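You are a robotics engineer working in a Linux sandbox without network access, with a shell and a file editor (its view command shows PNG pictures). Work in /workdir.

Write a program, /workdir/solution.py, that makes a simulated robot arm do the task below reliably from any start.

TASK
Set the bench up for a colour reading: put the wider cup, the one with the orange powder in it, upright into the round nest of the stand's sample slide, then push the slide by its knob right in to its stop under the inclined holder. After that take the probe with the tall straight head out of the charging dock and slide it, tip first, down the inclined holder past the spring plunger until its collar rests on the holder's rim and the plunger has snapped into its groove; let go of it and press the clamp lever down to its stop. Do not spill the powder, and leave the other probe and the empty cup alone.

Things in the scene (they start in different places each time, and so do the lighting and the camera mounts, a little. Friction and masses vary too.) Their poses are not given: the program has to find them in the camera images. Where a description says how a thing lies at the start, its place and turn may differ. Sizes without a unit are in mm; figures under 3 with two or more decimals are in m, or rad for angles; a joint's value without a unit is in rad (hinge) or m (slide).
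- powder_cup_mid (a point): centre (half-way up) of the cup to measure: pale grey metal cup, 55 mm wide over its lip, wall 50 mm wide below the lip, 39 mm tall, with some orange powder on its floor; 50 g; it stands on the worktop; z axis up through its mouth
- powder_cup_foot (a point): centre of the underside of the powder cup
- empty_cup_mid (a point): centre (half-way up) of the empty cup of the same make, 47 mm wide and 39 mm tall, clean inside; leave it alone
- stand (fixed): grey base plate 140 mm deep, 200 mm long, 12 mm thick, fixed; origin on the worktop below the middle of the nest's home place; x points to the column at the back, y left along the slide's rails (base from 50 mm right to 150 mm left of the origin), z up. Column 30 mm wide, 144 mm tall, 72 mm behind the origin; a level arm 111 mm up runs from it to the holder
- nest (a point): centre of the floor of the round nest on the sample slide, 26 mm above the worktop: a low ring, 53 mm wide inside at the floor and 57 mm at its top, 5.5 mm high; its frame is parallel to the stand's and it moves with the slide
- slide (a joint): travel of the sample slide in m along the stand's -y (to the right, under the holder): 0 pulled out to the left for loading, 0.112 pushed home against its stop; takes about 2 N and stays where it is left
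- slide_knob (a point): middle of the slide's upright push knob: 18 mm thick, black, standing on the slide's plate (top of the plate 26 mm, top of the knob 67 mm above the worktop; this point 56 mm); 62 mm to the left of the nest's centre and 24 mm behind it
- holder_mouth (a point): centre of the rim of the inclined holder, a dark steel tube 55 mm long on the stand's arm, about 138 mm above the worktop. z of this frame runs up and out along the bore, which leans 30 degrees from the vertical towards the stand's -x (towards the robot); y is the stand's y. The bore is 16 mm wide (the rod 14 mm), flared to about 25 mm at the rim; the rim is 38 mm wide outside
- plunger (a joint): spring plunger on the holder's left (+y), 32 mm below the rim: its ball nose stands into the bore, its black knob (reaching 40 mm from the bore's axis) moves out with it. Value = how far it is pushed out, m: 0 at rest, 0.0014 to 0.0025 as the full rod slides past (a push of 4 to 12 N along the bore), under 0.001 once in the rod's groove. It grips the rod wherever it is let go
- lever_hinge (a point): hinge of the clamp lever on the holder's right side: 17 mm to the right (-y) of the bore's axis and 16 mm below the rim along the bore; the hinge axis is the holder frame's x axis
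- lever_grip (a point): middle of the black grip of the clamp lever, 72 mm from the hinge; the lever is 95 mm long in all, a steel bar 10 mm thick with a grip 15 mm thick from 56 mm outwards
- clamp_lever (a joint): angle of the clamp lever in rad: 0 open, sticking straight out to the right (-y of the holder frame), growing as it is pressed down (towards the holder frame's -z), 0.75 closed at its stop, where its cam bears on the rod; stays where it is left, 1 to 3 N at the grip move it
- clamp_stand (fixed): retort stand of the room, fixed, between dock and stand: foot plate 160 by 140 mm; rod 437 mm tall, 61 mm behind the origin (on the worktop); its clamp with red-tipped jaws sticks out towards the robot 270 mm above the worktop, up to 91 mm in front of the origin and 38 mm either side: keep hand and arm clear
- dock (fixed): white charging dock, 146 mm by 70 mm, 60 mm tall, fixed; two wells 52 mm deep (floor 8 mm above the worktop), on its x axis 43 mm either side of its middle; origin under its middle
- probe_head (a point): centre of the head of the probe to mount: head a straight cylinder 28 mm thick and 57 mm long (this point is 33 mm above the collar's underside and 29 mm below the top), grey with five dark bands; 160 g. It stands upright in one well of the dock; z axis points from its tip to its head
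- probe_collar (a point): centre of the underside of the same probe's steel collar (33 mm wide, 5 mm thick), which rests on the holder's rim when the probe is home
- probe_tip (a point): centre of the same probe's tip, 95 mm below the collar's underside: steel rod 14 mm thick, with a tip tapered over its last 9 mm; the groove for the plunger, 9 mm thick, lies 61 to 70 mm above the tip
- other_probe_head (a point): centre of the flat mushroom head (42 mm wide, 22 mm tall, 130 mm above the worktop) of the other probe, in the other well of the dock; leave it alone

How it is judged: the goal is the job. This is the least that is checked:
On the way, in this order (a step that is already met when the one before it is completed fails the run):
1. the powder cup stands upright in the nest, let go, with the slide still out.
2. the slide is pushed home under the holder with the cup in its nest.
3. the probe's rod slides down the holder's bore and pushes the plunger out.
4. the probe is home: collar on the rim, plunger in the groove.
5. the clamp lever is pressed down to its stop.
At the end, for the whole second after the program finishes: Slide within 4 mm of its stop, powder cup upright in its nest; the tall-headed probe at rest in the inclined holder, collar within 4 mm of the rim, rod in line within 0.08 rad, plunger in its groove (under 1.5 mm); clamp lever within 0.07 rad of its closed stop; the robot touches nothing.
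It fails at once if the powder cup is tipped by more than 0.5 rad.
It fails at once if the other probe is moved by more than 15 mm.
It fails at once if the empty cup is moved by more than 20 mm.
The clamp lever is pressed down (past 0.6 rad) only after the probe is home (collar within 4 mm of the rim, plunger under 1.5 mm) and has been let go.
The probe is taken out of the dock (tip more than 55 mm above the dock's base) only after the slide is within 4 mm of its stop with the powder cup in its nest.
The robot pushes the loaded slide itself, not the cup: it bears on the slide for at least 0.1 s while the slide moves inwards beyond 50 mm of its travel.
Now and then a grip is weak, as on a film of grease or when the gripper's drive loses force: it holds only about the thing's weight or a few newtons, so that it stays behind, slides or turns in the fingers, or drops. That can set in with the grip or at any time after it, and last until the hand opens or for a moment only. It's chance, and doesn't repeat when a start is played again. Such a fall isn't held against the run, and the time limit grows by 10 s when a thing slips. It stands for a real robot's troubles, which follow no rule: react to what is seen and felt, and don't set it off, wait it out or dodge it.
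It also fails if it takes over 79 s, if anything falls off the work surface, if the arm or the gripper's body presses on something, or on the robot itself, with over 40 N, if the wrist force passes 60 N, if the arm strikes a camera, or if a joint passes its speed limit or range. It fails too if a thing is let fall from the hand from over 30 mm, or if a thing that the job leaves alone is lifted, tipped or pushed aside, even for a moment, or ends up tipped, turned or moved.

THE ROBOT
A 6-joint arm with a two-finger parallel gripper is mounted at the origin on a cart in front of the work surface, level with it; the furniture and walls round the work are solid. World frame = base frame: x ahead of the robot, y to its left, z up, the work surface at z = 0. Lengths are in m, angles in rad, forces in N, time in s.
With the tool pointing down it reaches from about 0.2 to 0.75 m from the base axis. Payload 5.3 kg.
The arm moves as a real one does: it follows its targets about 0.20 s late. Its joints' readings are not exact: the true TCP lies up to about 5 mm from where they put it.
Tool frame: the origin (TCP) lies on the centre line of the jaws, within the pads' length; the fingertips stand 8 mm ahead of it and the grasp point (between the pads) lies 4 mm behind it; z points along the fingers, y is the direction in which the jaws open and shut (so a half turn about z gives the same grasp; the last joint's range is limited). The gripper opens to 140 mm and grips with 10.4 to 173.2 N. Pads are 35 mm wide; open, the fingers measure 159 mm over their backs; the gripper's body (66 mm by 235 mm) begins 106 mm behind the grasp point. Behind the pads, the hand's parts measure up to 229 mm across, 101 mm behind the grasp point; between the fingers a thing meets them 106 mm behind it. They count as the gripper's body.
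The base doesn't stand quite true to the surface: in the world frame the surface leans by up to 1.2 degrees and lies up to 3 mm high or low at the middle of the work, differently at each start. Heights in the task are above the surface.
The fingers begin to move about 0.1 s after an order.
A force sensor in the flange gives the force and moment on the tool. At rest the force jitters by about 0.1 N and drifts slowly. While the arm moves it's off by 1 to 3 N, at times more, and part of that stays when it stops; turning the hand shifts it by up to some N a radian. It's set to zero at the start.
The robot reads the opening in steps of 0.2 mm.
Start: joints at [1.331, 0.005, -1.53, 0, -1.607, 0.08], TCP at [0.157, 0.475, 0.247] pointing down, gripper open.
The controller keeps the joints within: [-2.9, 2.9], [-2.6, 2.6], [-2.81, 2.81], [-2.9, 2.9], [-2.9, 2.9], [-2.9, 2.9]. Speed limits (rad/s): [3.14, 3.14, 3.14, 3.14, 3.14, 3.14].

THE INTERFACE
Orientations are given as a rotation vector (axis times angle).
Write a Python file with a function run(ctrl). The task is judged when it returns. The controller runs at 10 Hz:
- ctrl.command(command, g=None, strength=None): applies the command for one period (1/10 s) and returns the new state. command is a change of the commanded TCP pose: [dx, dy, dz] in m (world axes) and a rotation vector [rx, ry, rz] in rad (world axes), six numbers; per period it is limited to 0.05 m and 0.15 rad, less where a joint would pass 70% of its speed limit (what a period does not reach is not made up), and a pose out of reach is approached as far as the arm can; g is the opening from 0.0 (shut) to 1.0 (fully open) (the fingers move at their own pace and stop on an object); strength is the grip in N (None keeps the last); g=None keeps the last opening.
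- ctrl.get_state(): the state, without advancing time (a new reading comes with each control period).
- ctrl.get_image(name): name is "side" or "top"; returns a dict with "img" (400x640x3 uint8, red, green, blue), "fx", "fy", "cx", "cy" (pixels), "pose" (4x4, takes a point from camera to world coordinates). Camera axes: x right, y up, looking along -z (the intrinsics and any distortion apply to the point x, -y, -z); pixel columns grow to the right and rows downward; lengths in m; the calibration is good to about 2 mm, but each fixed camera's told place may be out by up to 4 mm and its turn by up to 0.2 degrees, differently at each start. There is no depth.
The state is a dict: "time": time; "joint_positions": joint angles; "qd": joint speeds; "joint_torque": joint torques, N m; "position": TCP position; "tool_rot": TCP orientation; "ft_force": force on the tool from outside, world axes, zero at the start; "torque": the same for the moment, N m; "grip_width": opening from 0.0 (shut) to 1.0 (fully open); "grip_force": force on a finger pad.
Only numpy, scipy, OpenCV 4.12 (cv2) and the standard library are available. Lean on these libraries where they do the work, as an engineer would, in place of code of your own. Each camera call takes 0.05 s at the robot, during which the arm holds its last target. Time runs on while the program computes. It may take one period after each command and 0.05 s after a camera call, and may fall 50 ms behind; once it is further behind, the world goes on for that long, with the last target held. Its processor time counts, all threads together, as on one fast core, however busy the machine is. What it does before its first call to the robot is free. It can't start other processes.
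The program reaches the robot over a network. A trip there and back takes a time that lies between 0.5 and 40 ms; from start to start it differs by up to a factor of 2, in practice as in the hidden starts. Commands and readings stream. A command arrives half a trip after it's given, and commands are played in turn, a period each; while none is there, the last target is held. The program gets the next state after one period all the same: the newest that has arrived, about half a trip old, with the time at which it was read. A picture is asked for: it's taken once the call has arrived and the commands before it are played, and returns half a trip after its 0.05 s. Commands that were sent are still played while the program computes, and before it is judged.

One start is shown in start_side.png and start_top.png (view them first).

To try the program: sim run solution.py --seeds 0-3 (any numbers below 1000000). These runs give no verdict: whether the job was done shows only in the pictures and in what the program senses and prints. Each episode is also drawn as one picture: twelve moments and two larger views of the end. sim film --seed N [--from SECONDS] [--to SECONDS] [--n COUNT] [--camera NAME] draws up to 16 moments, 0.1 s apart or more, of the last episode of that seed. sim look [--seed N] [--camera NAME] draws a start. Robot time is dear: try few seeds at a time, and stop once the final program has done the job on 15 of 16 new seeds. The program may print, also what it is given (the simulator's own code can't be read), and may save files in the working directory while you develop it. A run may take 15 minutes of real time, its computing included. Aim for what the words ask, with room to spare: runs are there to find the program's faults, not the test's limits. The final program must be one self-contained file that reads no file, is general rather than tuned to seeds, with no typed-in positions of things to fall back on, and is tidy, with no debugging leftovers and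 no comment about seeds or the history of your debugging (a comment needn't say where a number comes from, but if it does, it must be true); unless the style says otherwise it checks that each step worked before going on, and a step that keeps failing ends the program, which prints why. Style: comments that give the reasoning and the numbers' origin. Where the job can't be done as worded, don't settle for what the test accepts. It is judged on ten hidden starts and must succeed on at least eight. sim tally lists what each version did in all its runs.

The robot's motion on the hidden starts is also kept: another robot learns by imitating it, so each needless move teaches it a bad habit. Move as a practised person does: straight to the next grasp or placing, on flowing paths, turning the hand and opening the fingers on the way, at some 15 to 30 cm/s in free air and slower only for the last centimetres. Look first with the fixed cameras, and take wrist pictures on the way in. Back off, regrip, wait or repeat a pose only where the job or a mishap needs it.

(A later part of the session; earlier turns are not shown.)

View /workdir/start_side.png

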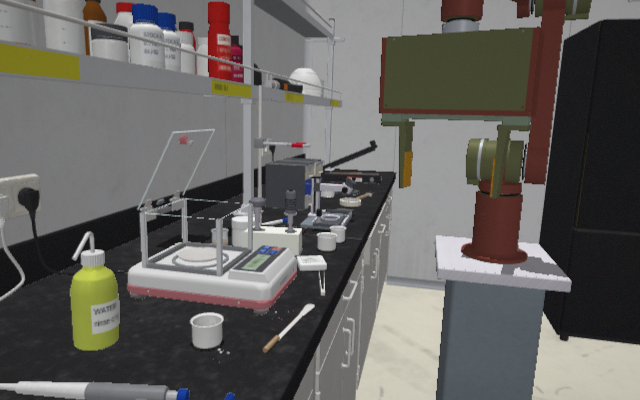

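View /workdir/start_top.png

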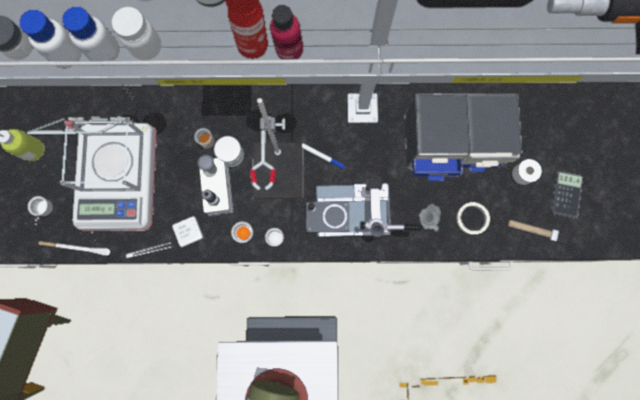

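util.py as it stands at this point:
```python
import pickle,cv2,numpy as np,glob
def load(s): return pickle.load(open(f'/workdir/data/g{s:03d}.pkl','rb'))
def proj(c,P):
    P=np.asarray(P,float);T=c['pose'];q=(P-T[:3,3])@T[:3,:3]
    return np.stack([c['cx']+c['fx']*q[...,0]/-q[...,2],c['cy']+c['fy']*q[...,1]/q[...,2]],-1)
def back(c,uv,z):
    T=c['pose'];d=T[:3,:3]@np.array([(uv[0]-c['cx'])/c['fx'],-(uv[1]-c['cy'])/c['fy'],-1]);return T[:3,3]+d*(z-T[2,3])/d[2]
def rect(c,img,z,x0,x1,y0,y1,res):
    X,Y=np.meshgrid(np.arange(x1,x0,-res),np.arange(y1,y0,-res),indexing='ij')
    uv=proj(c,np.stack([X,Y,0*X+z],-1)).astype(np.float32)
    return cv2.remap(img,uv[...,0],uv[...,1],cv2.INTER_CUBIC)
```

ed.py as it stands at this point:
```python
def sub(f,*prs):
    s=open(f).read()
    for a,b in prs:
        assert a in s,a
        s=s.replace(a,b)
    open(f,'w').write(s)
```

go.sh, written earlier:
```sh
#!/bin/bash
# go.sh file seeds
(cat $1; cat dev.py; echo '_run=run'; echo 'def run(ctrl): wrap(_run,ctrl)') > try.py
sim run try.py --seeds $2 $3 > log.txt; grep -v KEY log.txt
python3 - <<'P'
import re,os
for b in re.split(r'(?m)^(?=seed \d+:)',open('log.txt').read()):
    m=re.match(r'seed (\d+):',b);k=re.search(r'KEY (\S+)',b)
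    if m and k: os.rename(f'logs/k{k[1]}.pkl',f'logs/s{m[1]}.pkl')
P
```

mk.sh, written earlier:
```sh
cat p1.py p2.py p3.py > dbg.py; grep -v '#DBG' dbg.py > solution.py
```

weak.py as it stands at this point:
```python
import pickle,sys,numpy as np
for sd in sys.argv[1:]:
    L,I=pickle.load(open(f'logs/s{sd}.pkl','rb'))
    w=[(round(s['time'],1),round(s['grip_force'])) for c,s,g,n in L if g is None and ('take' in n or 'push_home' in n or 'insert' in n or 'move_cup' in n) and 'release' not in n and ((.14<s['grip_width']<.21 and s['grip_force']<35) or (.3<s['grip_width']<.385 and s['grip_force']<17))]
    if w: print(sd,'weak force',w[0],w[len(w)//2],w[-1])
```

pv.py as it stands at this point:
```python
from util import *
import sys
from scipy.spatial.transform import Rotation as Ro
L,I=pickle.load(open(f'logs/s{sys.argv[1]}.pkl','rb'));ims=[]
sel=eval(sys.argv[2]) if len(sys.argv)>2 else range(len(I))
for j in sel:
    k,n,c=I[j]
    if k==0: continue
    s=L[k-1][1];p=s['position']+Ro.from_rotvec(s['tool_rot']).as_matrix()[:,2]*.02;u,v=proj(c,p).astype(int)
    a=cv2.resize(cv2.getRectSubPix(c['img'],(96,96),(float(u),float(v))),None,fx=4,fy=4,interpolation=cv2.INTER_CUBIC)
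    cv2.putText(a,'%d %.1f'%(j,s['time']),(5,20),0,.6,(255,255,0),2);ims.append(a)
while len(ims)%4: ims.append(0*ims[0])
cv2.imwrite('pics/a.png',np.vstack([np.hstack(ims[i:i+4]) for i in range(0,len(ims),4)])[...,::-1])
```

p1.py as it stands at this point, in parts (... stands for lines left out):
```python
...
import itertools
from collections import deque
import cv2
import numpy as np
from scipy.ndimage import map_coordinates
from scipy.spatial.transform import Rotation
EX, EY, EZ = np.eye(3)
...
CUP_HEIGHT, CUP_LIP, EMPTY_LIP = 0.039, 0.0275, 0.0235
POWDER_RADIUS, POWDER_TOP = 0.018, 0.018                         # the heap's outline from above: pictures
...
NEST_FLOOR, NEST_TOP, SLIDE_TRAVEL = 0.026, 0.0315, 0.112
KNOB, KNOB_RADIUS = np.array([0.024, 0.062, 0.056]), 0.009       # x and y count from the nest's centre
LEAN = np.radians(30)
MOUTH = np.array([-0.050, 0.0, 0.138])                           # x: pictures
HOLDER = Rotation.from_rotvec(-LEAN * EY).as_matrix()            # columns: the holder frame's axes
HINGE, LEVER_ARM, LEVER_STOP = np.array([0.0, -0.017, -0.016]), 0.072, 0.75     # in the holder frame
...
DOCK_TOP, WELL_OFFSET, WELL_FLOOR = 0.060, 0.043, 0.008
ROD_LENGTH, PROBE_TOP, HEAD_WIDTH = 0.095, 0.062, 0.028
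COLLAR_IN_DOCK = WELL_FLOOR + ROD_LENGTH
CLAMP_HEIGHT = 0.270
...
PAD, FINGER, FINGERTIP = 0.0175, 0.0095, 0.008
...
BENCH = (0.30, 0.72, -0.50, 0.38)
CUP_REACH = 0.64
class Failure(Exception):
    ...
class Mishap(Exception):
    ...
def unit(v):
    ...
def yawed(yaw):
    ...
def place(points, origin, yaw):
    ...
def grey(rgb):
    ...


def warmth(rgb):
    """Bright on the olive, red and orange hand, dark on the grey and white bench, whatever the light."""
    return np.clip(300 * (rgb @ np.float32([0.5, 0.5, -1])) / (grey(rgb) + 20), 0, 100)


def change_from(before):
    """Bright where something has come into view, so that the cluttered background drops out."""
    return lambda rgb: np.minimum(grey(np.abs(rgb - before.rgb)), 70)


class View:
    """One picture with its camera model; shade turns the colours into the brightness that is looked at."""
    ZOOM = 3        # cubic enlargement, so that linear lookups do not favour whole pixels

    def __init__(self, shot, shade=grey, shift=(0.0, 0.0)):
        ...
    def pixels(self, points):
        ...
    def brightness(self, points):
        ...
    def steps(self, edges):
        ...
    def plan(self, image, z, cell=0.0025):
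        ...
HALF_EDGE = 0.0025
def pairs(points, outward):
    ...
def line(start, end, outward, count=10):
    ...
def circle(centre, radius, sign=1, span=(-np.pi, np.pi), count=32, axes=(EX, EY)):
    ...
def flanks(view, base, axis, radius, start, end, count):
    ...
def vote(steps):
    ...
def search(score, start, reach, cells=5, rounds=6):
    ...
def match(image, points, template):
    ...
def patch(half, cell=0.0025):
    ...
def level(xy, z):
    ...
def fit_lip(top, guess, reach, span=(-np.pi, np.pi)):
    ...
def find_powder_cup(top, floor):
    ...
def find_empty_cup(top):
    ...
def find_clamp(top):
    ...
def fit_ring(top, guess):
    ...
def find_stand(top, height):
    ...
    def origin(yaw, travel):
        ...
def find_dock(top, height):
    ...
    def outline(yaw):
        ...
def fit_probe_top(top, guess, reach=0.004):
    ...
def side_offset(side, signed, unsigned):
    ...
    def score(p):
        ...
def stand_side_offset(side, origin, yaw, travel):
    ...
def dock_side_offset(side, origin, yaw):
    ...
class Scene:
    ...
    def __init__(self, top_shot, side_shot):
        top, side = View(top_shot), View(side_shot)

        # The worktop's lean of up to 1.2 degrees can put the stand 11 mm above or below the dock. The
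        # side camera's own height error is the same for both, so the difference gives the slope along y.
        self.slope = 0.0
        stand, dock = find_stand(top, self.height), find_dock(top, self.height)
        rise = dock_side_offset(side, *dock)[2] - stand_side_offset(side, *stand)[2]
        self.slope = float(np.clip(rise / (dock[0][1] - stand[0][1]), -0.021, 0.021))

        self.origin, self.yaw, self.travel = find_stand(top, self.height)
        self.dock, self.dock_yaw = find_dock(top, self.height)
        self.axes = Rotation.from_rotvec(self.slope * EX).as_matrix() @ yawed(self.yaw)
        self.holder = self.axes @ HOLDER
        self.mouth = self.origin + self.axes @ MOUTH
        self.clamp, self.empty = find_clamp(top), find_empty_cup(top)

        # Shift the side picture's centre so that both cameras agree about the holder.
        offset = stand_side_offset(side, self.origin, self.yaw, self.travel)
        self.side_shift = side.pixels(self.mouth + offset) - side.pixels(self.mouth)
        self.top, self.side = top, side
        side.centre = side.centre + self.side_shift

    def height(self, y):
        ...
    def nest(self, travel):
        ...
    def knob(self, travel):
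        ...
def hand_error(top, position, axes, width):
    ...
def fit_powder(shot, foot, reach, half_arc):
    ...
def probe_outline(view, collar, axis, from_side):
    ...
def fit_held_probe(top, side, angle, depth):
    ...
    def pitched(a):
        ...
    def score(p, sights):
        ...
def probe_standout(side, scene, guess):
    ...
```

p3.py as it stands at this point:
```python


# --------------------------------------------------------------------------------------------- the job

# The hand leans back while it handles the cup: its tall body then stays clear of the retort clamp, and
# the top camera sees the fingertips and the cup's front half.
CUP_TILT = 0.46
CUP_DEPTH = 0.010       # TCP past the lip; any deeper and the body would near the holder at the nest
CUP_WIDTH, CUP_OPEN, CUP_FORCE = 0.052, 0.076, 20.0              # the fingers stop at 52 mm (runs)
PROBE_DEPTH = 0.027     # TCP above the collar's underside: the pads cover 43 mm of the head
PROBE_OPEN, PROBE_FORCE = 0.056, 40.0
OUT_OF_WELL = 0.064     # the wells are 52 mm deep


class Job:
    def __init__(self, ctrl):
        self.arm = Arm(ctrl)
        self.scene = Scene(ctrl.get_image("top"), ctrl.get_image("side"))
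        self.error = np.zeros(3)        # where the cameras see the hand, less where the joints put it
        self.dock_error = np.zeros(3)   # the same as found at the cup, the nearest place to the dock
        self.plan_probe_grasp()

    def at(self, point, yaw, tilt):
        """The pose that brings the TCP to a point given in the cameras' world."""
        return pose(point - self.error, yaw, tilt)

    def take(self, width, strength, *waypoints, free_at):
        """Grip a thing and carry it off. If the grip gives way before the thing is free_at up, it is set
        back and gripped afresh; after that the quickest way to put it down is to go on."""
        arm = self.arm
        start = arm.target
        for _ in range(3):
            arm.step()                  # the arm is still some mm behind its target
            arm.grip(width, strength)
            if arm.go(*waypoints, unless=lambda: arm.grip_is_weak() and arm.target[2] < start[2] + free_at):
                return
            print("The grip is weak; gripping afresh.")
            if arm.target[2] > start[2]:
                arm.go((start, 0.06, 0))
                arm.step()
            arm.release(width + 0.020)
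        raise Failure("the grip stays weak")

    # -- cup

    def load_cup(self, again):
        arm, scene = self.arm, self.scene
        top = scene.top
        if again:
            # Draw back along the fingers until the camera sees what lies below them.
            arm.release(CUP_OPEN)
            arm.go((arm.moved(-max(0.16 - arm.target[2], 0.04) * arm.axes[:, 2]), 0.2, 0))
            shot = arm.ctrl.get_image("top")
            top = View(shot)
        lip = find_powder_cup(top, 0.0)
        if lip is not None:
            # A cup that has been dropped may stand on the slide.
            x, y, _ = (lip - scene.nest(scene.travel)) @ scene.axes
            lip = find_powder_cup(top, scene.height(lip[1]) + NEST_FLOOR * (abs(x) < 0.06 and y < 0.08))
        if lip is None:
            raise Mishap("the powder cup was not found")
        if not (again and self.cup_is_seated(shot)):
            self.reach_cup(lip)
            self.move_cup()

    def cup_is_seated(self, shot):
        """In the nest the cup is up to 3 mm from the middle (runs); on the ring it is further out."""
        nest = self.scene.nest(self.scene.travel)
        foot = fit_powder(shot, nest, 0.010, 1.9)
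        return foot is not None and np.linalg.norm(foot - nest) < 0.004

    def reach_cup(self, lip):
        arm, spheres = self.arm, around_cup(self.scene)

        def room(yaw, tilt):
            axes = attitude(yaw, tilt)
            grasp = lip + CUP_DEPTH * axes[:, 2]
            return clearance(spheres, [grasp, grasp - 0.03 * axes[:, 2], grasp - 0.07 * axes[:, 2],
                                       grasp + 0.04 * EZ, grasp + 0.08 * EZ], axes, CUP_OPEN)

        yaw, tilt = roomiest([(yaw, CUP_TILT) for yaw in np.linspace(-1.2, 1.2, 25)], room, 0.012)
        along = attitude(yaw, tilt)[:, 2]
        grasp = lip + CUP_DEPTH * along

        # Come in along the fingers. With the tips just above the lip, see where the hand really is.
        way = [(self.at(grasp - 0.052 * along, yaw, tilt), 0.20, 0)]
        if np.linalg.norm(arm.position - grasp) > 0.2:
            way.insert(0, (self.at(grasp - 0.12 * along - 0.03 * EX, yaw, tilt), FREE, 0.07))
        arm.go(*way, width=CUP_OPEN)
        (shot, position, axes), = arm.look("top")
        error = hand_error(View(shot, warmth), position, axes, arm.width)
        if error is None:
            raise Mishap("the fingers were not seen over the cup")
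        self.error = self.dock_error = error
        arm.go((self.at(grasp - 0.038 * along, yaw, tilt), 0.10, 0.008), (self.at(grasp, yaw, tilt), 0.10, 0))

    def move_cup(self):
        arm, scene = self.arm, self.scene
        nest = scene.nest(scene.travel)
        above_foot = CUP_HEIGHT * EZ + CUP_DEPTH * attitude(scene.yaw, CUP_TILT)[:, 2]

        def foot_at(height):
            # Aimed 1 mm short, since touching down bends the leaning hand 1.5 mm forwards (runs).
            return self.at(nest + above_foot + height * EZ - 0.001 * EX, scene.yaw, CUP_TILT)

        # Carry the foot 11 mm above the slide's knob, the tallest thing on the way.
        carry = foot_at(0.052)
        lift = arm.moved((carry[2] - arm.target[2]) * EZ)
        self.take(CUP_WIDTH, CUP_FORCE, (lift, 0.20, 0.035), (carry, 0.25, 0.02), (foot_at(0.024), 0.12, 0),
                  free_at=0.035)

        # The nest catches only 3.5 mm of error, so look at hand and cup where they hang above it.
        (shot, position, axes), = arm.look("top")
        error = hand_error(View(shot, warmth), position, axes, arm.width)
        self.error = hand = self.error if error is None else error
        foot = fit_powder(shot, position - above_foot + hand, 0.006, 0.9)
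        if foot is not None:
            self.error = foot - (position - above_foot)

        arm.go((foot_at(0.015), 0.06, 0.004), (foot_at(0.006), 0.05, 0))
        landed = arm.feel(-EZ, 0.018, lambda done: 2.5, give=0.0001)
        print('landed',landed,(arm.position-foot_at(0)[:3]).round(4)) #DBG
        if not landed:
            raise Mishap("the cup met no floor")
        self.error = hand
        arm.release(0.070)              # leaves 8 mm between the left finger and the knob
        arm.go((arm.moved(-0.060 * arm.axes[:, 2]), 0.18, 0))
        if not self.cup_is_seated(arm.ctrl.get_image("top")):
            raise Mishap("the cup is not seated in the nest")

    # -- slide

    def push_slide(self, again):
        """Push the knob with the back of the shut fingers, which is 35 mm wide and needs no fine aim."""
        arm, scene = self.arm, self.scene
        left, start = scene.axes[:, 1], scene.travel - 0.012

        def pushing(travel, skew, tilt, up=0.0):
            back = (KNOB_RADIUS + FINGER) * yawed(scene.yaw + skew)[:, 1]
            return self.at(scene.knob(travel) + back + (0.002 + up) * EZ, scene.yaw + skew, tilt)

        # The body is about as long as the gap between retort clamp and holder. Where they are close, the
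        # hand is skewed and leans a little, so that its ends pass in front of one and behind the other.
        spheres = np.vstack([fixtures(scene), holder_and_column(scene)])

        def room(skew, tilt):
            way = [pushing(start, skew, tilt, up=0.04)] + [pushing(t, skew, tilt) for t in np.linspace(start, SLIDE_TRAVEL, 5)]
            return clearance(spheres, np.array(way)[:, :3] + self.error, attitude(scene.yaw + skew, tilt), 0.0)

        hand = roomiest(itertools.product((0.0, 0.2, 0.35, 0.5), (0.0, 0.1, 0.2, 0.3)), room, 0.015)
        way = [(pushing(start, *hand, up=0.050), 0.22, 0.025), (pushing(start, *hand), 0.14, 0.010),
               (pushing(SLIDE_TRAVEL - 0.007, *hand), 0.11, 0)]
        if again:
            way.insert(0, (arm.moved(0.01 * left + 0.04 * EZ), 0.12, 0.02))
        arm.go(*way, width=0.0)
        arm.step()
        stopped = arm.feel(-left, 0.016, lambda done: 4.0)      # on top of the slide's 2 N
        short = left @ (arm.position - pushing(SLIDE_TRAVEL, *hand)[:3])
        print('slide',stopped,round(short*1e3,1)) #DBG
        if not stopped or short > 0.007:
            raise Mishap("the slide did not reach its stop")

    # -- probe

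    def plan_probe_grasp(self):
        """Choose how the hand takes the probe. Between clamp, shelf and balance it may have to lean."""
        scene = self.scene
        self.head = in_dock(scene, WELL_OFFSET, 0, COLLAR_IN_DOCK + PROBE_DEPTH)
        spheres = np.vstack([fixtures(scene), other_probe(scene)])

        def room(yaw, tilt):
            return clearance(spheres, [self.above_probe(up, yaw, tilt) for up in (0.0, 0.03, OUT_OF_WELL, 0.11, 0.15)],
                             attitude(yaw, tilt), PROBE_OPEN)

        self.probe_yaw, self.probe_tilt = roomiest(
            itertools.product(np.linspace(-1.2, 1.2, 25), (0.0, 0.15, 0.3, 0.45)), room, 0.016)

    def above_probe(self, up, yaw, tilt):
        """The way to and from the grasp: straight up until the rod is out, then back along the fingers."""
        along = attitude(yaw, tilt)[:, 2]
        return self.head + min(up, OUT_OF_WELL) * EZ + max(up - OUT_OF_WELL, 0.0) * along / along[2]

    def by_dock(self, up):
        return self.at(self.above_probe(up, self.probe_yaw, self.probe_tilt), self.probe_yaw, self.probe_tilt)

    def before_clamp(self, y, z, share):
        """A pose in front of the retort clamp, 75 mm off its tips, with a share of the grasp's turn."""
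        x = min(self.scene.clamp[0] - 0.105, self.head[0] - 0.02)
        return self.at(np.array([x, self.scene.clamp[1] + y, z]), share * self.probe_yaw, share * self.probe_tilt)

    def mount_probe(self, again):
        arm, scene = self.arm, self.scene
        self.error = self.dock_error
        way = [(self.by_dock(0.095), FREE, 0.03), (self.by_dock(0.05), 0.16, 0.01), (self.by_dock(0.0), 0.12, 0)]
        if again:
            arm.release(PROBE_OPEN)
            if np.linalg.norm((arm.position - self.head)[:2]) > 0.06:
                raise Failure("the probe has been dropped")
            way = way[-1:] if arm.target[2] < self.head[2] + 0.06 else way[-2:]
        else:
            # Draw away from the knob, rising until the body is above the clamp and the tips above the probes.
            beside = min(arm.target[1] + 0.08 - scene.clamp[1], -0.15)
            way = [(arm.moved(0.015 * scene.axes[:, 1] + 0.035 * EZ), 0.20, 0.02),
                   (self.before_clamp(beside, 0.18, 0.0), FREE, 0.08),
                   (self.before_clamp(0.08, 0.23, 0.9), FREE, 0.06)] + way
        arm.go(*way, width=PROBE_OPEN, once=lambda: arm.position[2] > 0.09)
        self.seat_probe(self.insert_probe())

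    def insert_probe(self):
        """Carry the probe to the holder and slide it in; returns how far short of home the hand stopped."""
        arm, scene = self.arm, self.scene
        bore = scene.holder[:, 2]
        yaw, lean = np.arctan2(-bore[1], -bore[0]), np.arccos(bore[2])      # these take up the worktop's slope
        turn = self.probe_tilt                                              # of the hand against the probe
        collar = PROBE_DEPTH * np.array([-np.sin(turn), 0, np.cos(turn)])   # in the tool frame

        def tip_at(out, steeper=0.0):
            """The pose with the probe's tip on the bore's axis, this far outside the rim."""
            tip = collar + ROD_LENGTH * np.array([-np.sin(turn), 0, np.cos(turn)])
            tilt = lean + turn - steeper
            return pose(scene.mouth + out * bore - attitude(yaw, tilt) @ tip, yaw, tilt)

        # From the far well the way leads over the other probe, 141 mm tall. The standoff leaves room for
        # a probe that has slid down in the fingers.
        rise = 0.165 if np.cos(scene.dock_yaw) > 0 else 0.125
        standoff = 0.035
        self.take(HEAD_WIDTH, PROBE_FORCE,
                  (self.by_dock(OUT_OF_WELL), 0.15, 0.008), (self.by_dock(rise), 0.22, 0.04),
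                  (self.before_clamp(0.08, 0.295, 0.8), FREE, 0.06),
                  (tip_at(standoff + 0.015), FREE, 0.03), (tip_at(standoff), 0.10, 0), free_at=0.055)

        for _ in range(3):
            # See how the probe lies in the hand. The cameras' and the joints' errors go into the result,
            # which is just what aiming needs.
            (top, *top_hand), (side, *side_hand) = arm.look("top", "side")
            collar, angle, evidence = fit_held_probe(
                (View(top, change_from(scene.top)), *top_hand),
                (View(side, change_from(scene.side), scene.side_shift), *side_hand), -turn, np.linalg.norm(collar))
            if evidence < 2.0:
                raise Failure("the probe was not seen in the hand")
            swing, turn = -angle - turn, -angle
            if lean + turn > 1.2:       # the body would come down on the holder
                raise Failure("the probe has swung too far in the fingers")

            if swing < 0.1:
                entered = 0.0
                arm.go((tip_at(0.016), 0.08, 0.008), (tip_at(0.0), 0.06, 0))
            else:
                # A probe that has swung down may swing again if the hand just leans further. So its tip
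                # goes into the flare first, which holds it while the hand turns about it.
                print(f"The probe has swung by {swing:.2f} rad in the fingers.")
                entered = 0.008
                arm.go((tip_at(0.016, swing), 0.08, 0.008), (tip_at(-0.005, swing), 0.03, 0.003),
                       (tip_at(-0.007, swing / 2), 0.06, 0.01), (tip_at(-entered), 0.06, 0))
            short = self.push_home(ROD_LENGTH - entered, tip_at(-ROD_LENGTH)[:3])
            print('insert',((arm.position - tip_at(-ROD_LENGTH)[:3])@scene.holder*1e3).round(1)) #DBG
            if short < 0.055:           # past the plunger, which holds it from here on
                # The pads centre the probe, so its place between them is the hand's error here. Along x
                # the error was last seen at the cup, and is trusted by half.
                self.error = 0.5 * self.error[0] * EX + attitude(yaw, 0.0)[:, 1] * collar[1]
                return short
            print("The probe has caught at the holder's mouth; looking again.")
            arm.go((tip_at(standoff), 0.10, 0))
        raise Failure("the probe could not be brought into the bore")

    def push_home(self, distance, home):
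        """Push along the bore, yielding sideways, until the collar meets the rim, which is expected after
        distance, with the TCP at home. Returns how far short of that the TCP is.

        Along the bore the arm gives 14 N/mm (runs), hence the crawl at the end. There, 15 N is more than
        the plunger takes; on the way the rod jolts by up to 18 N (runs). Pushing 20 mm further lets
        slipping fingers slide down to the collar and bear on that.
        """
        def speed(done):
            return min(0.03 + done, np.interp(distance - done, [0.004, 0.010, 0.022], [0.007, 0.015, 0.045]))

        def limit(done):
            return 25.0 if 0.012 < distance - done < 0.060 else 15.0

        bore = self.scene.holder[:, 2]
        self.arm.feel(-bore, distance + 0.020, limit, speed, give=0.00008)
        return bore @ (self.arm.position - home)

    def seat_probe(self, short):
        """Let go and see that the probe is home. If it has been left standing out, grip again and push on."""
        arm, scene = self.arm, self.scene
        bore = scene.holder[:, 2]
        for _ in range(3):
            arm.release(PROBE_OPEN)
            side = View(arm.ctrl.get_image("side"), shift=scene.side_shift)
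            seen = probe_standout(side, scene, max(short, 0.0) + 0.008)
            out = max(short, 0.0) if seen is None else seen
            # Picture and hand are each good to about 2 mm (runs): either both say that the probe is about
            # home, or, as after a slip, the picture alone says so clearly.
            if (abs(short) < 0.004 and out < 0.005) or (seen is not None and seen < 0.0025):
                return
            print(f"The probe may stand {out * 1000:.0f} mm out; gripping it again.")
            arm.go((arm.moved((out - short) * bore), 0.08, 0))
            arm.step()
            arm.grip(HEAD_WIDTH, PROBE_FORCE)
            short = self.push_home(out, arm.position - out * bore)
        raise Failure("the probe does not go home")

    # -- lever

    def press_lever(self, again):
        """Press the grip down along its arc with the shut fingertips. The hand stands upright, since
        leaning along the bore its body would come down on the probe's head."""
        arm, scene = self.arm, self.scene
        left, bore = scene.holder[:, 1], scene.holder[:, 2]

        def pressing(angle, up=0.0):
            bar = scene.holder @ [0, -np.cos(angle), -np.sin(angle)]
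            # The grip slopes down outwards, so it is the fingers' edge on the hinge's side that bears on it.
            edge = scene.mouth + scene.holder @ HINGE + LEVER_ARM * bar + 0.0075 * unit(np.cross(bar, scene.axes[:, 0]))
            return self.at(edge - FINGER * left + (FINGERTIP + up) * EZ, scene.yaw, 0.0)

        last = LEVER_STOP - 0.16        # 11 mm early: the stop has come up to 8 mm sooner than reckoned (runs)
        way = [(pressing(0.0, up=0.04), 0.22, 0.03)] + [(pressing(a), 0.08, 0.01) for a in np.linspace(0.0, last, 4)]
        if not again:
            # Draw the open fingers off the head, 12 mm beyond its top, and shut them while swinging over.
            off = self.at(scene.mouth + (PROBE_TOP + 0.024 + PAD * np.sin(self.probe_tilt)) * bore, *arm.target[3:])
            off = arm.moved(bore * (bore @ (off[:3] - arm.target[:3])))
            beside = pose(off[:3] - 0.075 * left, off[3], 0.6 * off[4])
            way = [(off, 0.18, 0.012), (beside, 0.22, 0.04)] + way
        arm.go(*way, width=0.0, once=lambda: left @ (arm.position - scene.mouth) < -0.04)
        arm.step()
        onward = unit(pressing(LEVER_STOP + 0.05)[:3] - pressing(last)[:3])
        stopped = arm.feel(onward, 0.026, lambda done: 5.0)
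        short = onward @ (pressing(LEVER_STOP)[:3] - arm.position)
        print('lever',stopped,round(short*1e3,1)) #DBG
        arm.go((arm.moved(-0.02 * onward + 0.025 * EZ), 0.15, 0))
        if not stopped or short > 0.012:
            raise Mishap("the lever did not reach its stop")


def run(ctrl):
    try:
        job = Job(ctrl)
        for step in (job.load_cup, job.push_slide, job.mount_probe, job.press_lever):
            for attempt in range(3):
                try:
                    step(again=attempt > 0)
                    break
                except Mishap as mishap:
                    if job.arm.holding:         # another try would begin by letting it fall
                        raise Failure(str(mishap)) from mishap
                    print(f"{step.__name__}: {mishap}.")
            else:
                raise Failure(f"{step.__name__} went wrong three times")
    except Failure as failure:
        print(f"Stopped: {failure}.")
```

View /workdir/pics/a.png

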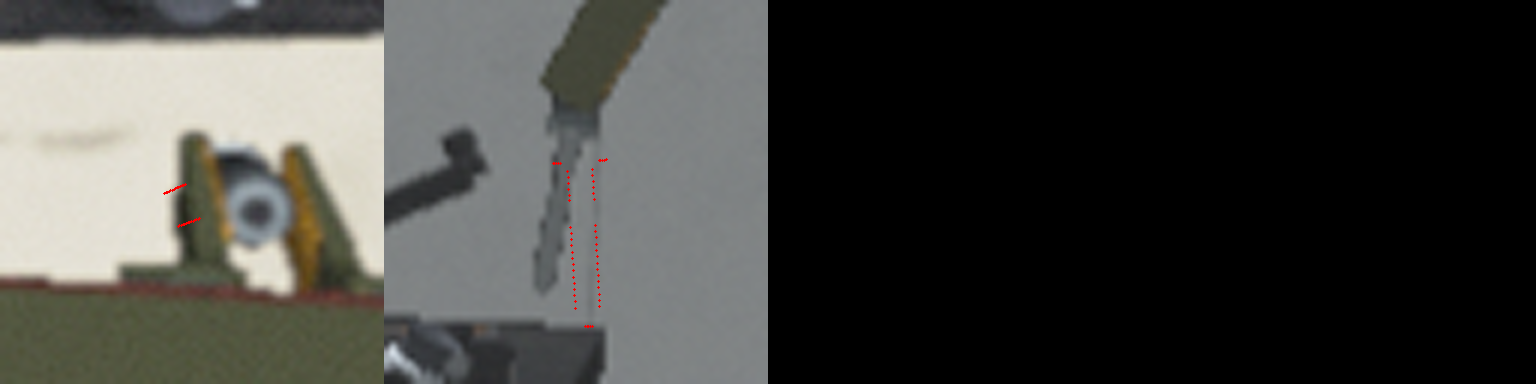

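```bash
cd /workdir; cat > th3.py <<'E'
from util import *
from p1 import *
import sys
rows=[]
for sd in sys.argv[1:]:
  L,I=pickle.load(open(f'logs/s{sd}.pkl','rb'));sc=Scene(I[0][2],I[1][2])
  for j in range(2,len(I)-1):
    if not(I[j][1]=='top' and I[j+1][1]=='side' and I[j][0]==I[j+1][0] and I[j][0]<len(L)): continue
    v=View(I[j+1][2],change_from(sc.side),sc.side_shift)
    u=v.pixels(sc.mouth+.09*sc.holder[:,2]).astype(int)-40
    cr=lambda a:cv2.resize(a[u[1]:u[1]+80,u[0]:u[0]+80].astype(np.uint8),None,fx=3,fy=3,interpolation=cv2.INTER_CUBIC)
    rows.append(np.vstack([cr(sc.side.rgb[...,::-1]),cr(v.rgb[...,::-1]),cr(np.dstack([v.grey*3.5]*3))]));break
cv2.imwrite('pics/a.png',np.hstack(rows))
E
python3 th3.py 7 10 11 12 13 14 15
```

View /workdir/pics/a.png

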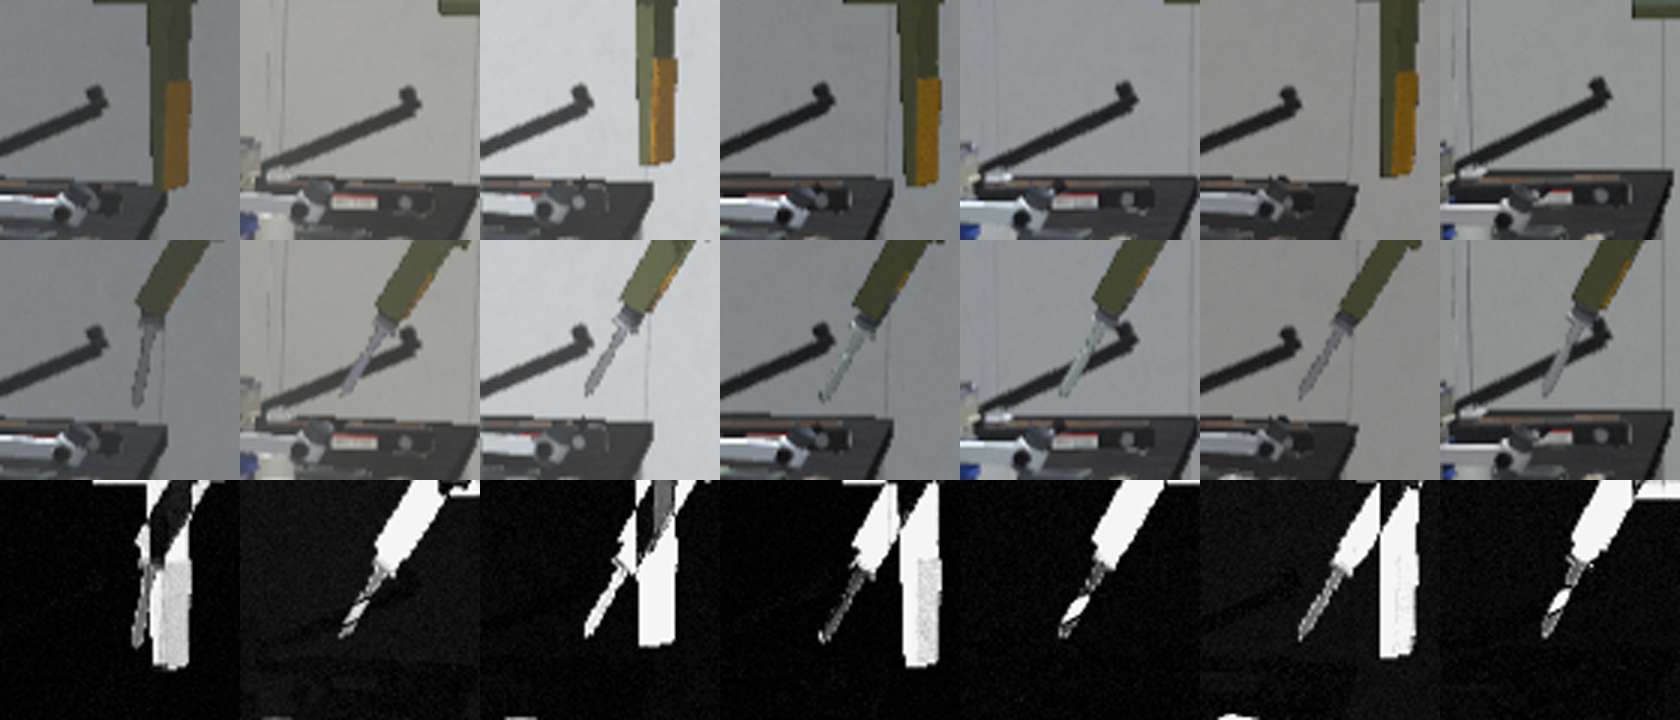

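```bash
cd /workdir; cat > e.py <<'E'
from ed import sub
sub('p1.py',('''def change_from(before):
    """Bright where something has come into view, so that the cluttered background drops out."""
    return lambda rgb: np.minimum(grey(np.abs(rgb - before.rgb)), 70)
''','''def change_from(*earlier):
    """Bright where something is in view that no earlier picture shows. The cluttered background drops
    out, and so does the arm as it stood in one of them. The cap evens out faint and glaring parts."""
    return lambda rgb: np.minimum(np.min([grey(np.abs(rgb - image)) for image in earlier], axis=0), 45)
'''),
('''        self.top, self.side = top, side
        side.centre = side.centre + self.side_shift
''','''        self.top, self.side = top, side
'''))
sub('p3.py',('''        standoff = 0.035
        self.take(''','''        standoff = 0.035
        # The holder's surroundings with the arm out of the way, for the probe to be seen against.
        new_in_top = change_from(scene.top.rgb, arm.ctrl.get_image("top")["img"])
        new_in_side = change_from(scene.side.rgb, arm.ctrl.get_image("side")["img"])
        self.take('''),
('''                (View(top, change_from(scene.top)), *top_hand),
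                (View(side, change_from(scene.side), scene.side_shift), *side_hand), -turn, np.linalg.norm(collar))
''','''                (View(top, new_in_top), *top_hand), (View(side, new_in_side, scene.side_shift), *side_hand),
                -turn, np.linalg.norm(collar))
            print('handy',hand_error(View(top, warmth), *top_hand, arm.width)@top_hand[1][:,1]*1e3) #DBG
'''),
('''                entered = 0.008
''','''                # From above, the head now hides the rod; but the pads centre it between the fingers.
                error = hand_error(View(top, warmth), *top_hand, arm.width)
                collar[1] = (self.error if error is None else error) @ arm.axes[:, 1]
                entered = 0.008
'''),
('''                self.error = 0.5 * self.error[0] * EX + attitude(yaw, 0.0)[:, 1] * collar[1]
''','''                self.error = 0.5 * self.error[0] * EX + attitude(yaw, 0.0)[:, 1] * collar[1]
                self.probe_tilt = turn
'''))
E
python3 e.py; sh mk.sh
cat > mkinj.sh <<'E'
for n in swing drop; do cat dbg.py tail_$n.py > inj_$n.py; done
E
sed -n '/^_p=Job.plan/,$p' inj_swing.py > tail_swing.py
cat > tail_drop.py <<'E'
_s=Arm.step;F={'cup':0,'lift':0,'bore':0}
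def _step(s,target=None,width=None,strength=None):
    import sys
    who=sys._getframe(1).f_code.co_name
    if s.holding==CUP_WIDTH and s.position[2]>.09 and s.position[1]<-.03: F['hi']=1
    if s.holding==CUP_WIDTH and F.get('hi') and s.position[2]<.088 and F['cup']<3:
        F['cup']+=1;width=.062 if F['cup']<3 else 0.
    if s.holding==HEAD_WIDTH and who=='go' and F['lift']<7 and s.position[1]>.1:
        F['lift']+=1;width=.036 if F['lift']<7 else 0.;s.strength=0
    if s.holding==HEAD_WIDTH and who=='feel' and F['bore']<2:
        if s.position[2]<.205: F['bore']=2;width=.0305
    _s(s,target,width,strength)
Arm.step=_step
E
sh mkinj.sh; ./go.sh inj_swing.py 7 --film; ./go.sh inj_drop.py 8 --film
```

```text
seed 7: ran (32.7 s, 0.1 s of it while the program computed)
  peaks (forces smoothed over 0.04 s; joint_speed as a share of its limit): {'wrist_N': 23.23, 'joint_speed': 0.41}
  printed:
    room [-0.3  0. ] 0.024
    room [0.   0.46] 0.014
    hand [0.7 1.3] 7.2
    hand [ 0.3 -1.1] 7.3
    powder [-0.2  0.5] 12.1
    landed True [ 0.0014 -0.0005 -0.0013]
    powder [1.1 0.2] 11.7
    room [0. 0.] 0.0176
    slide True 0.2
    probe -0.357 [ 0.6 -0.5 28.7] 4.2
    hand [-3.8 -3.2] 6.0
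    handy 3.46810921129554
    The probe has swung by 0.36 rad in the fingers.
    hand [-3.8 -3.2] 6.0
    insert [-1.5  0.  -1. ]
    standout -0.6 4.9
    lever True 3.3
seed 7 drawn, picture: /workdir/pics/film_57_7.png
1 run
seed 8: ran (41.72 s, 0.15 s of it while the program computed)
  peaks (forces smoothed over 0.04 s; joint_speed as a share of its limit): {'wrist_N': 18.62, 'joint_speed': 0.39}
  printed:
    room [0.3 0. ] 0.0174
    room [0.   0.46] 0.0366
    hand [-2.1  2.1] 7.1
    hand [-2.6 -2.5] 7.2
    powder [-2.1  0.2] 11.7
    load_cup: it slipped out of the fingers.
    powder [ 9.4 -7.7] 0.5
    room [0.   0.46] 0.0134
    hand [-2.  -2.7] 7.9
    hand [-2.7 -2.6] 7.4
    powder [ 0.4 -2.8] 12.2
    landed True [ 0.0014 -0.0001  0.0009]
    powder [-0.7  0.9] 11.6
    room [0. 0.] 0.0181
    slide True -1.6
    mount_probe: it slipped out of the fingers.
    probe -0.012 [-5.1  3.  27. ] 5.0
    hand [-5.7 -4.6] 7.3
    handy 4.312437533396479
    insert [  1.2  -1.2 -18.2]
    standout 1.2 1.9
    lever True 2.1
seed 8 drawn, picture: /workdir/pics/film_58_8.png
1 run
```

View /workdir/pics/film_58_8.png

View /workdir/pics/film_57_7.png

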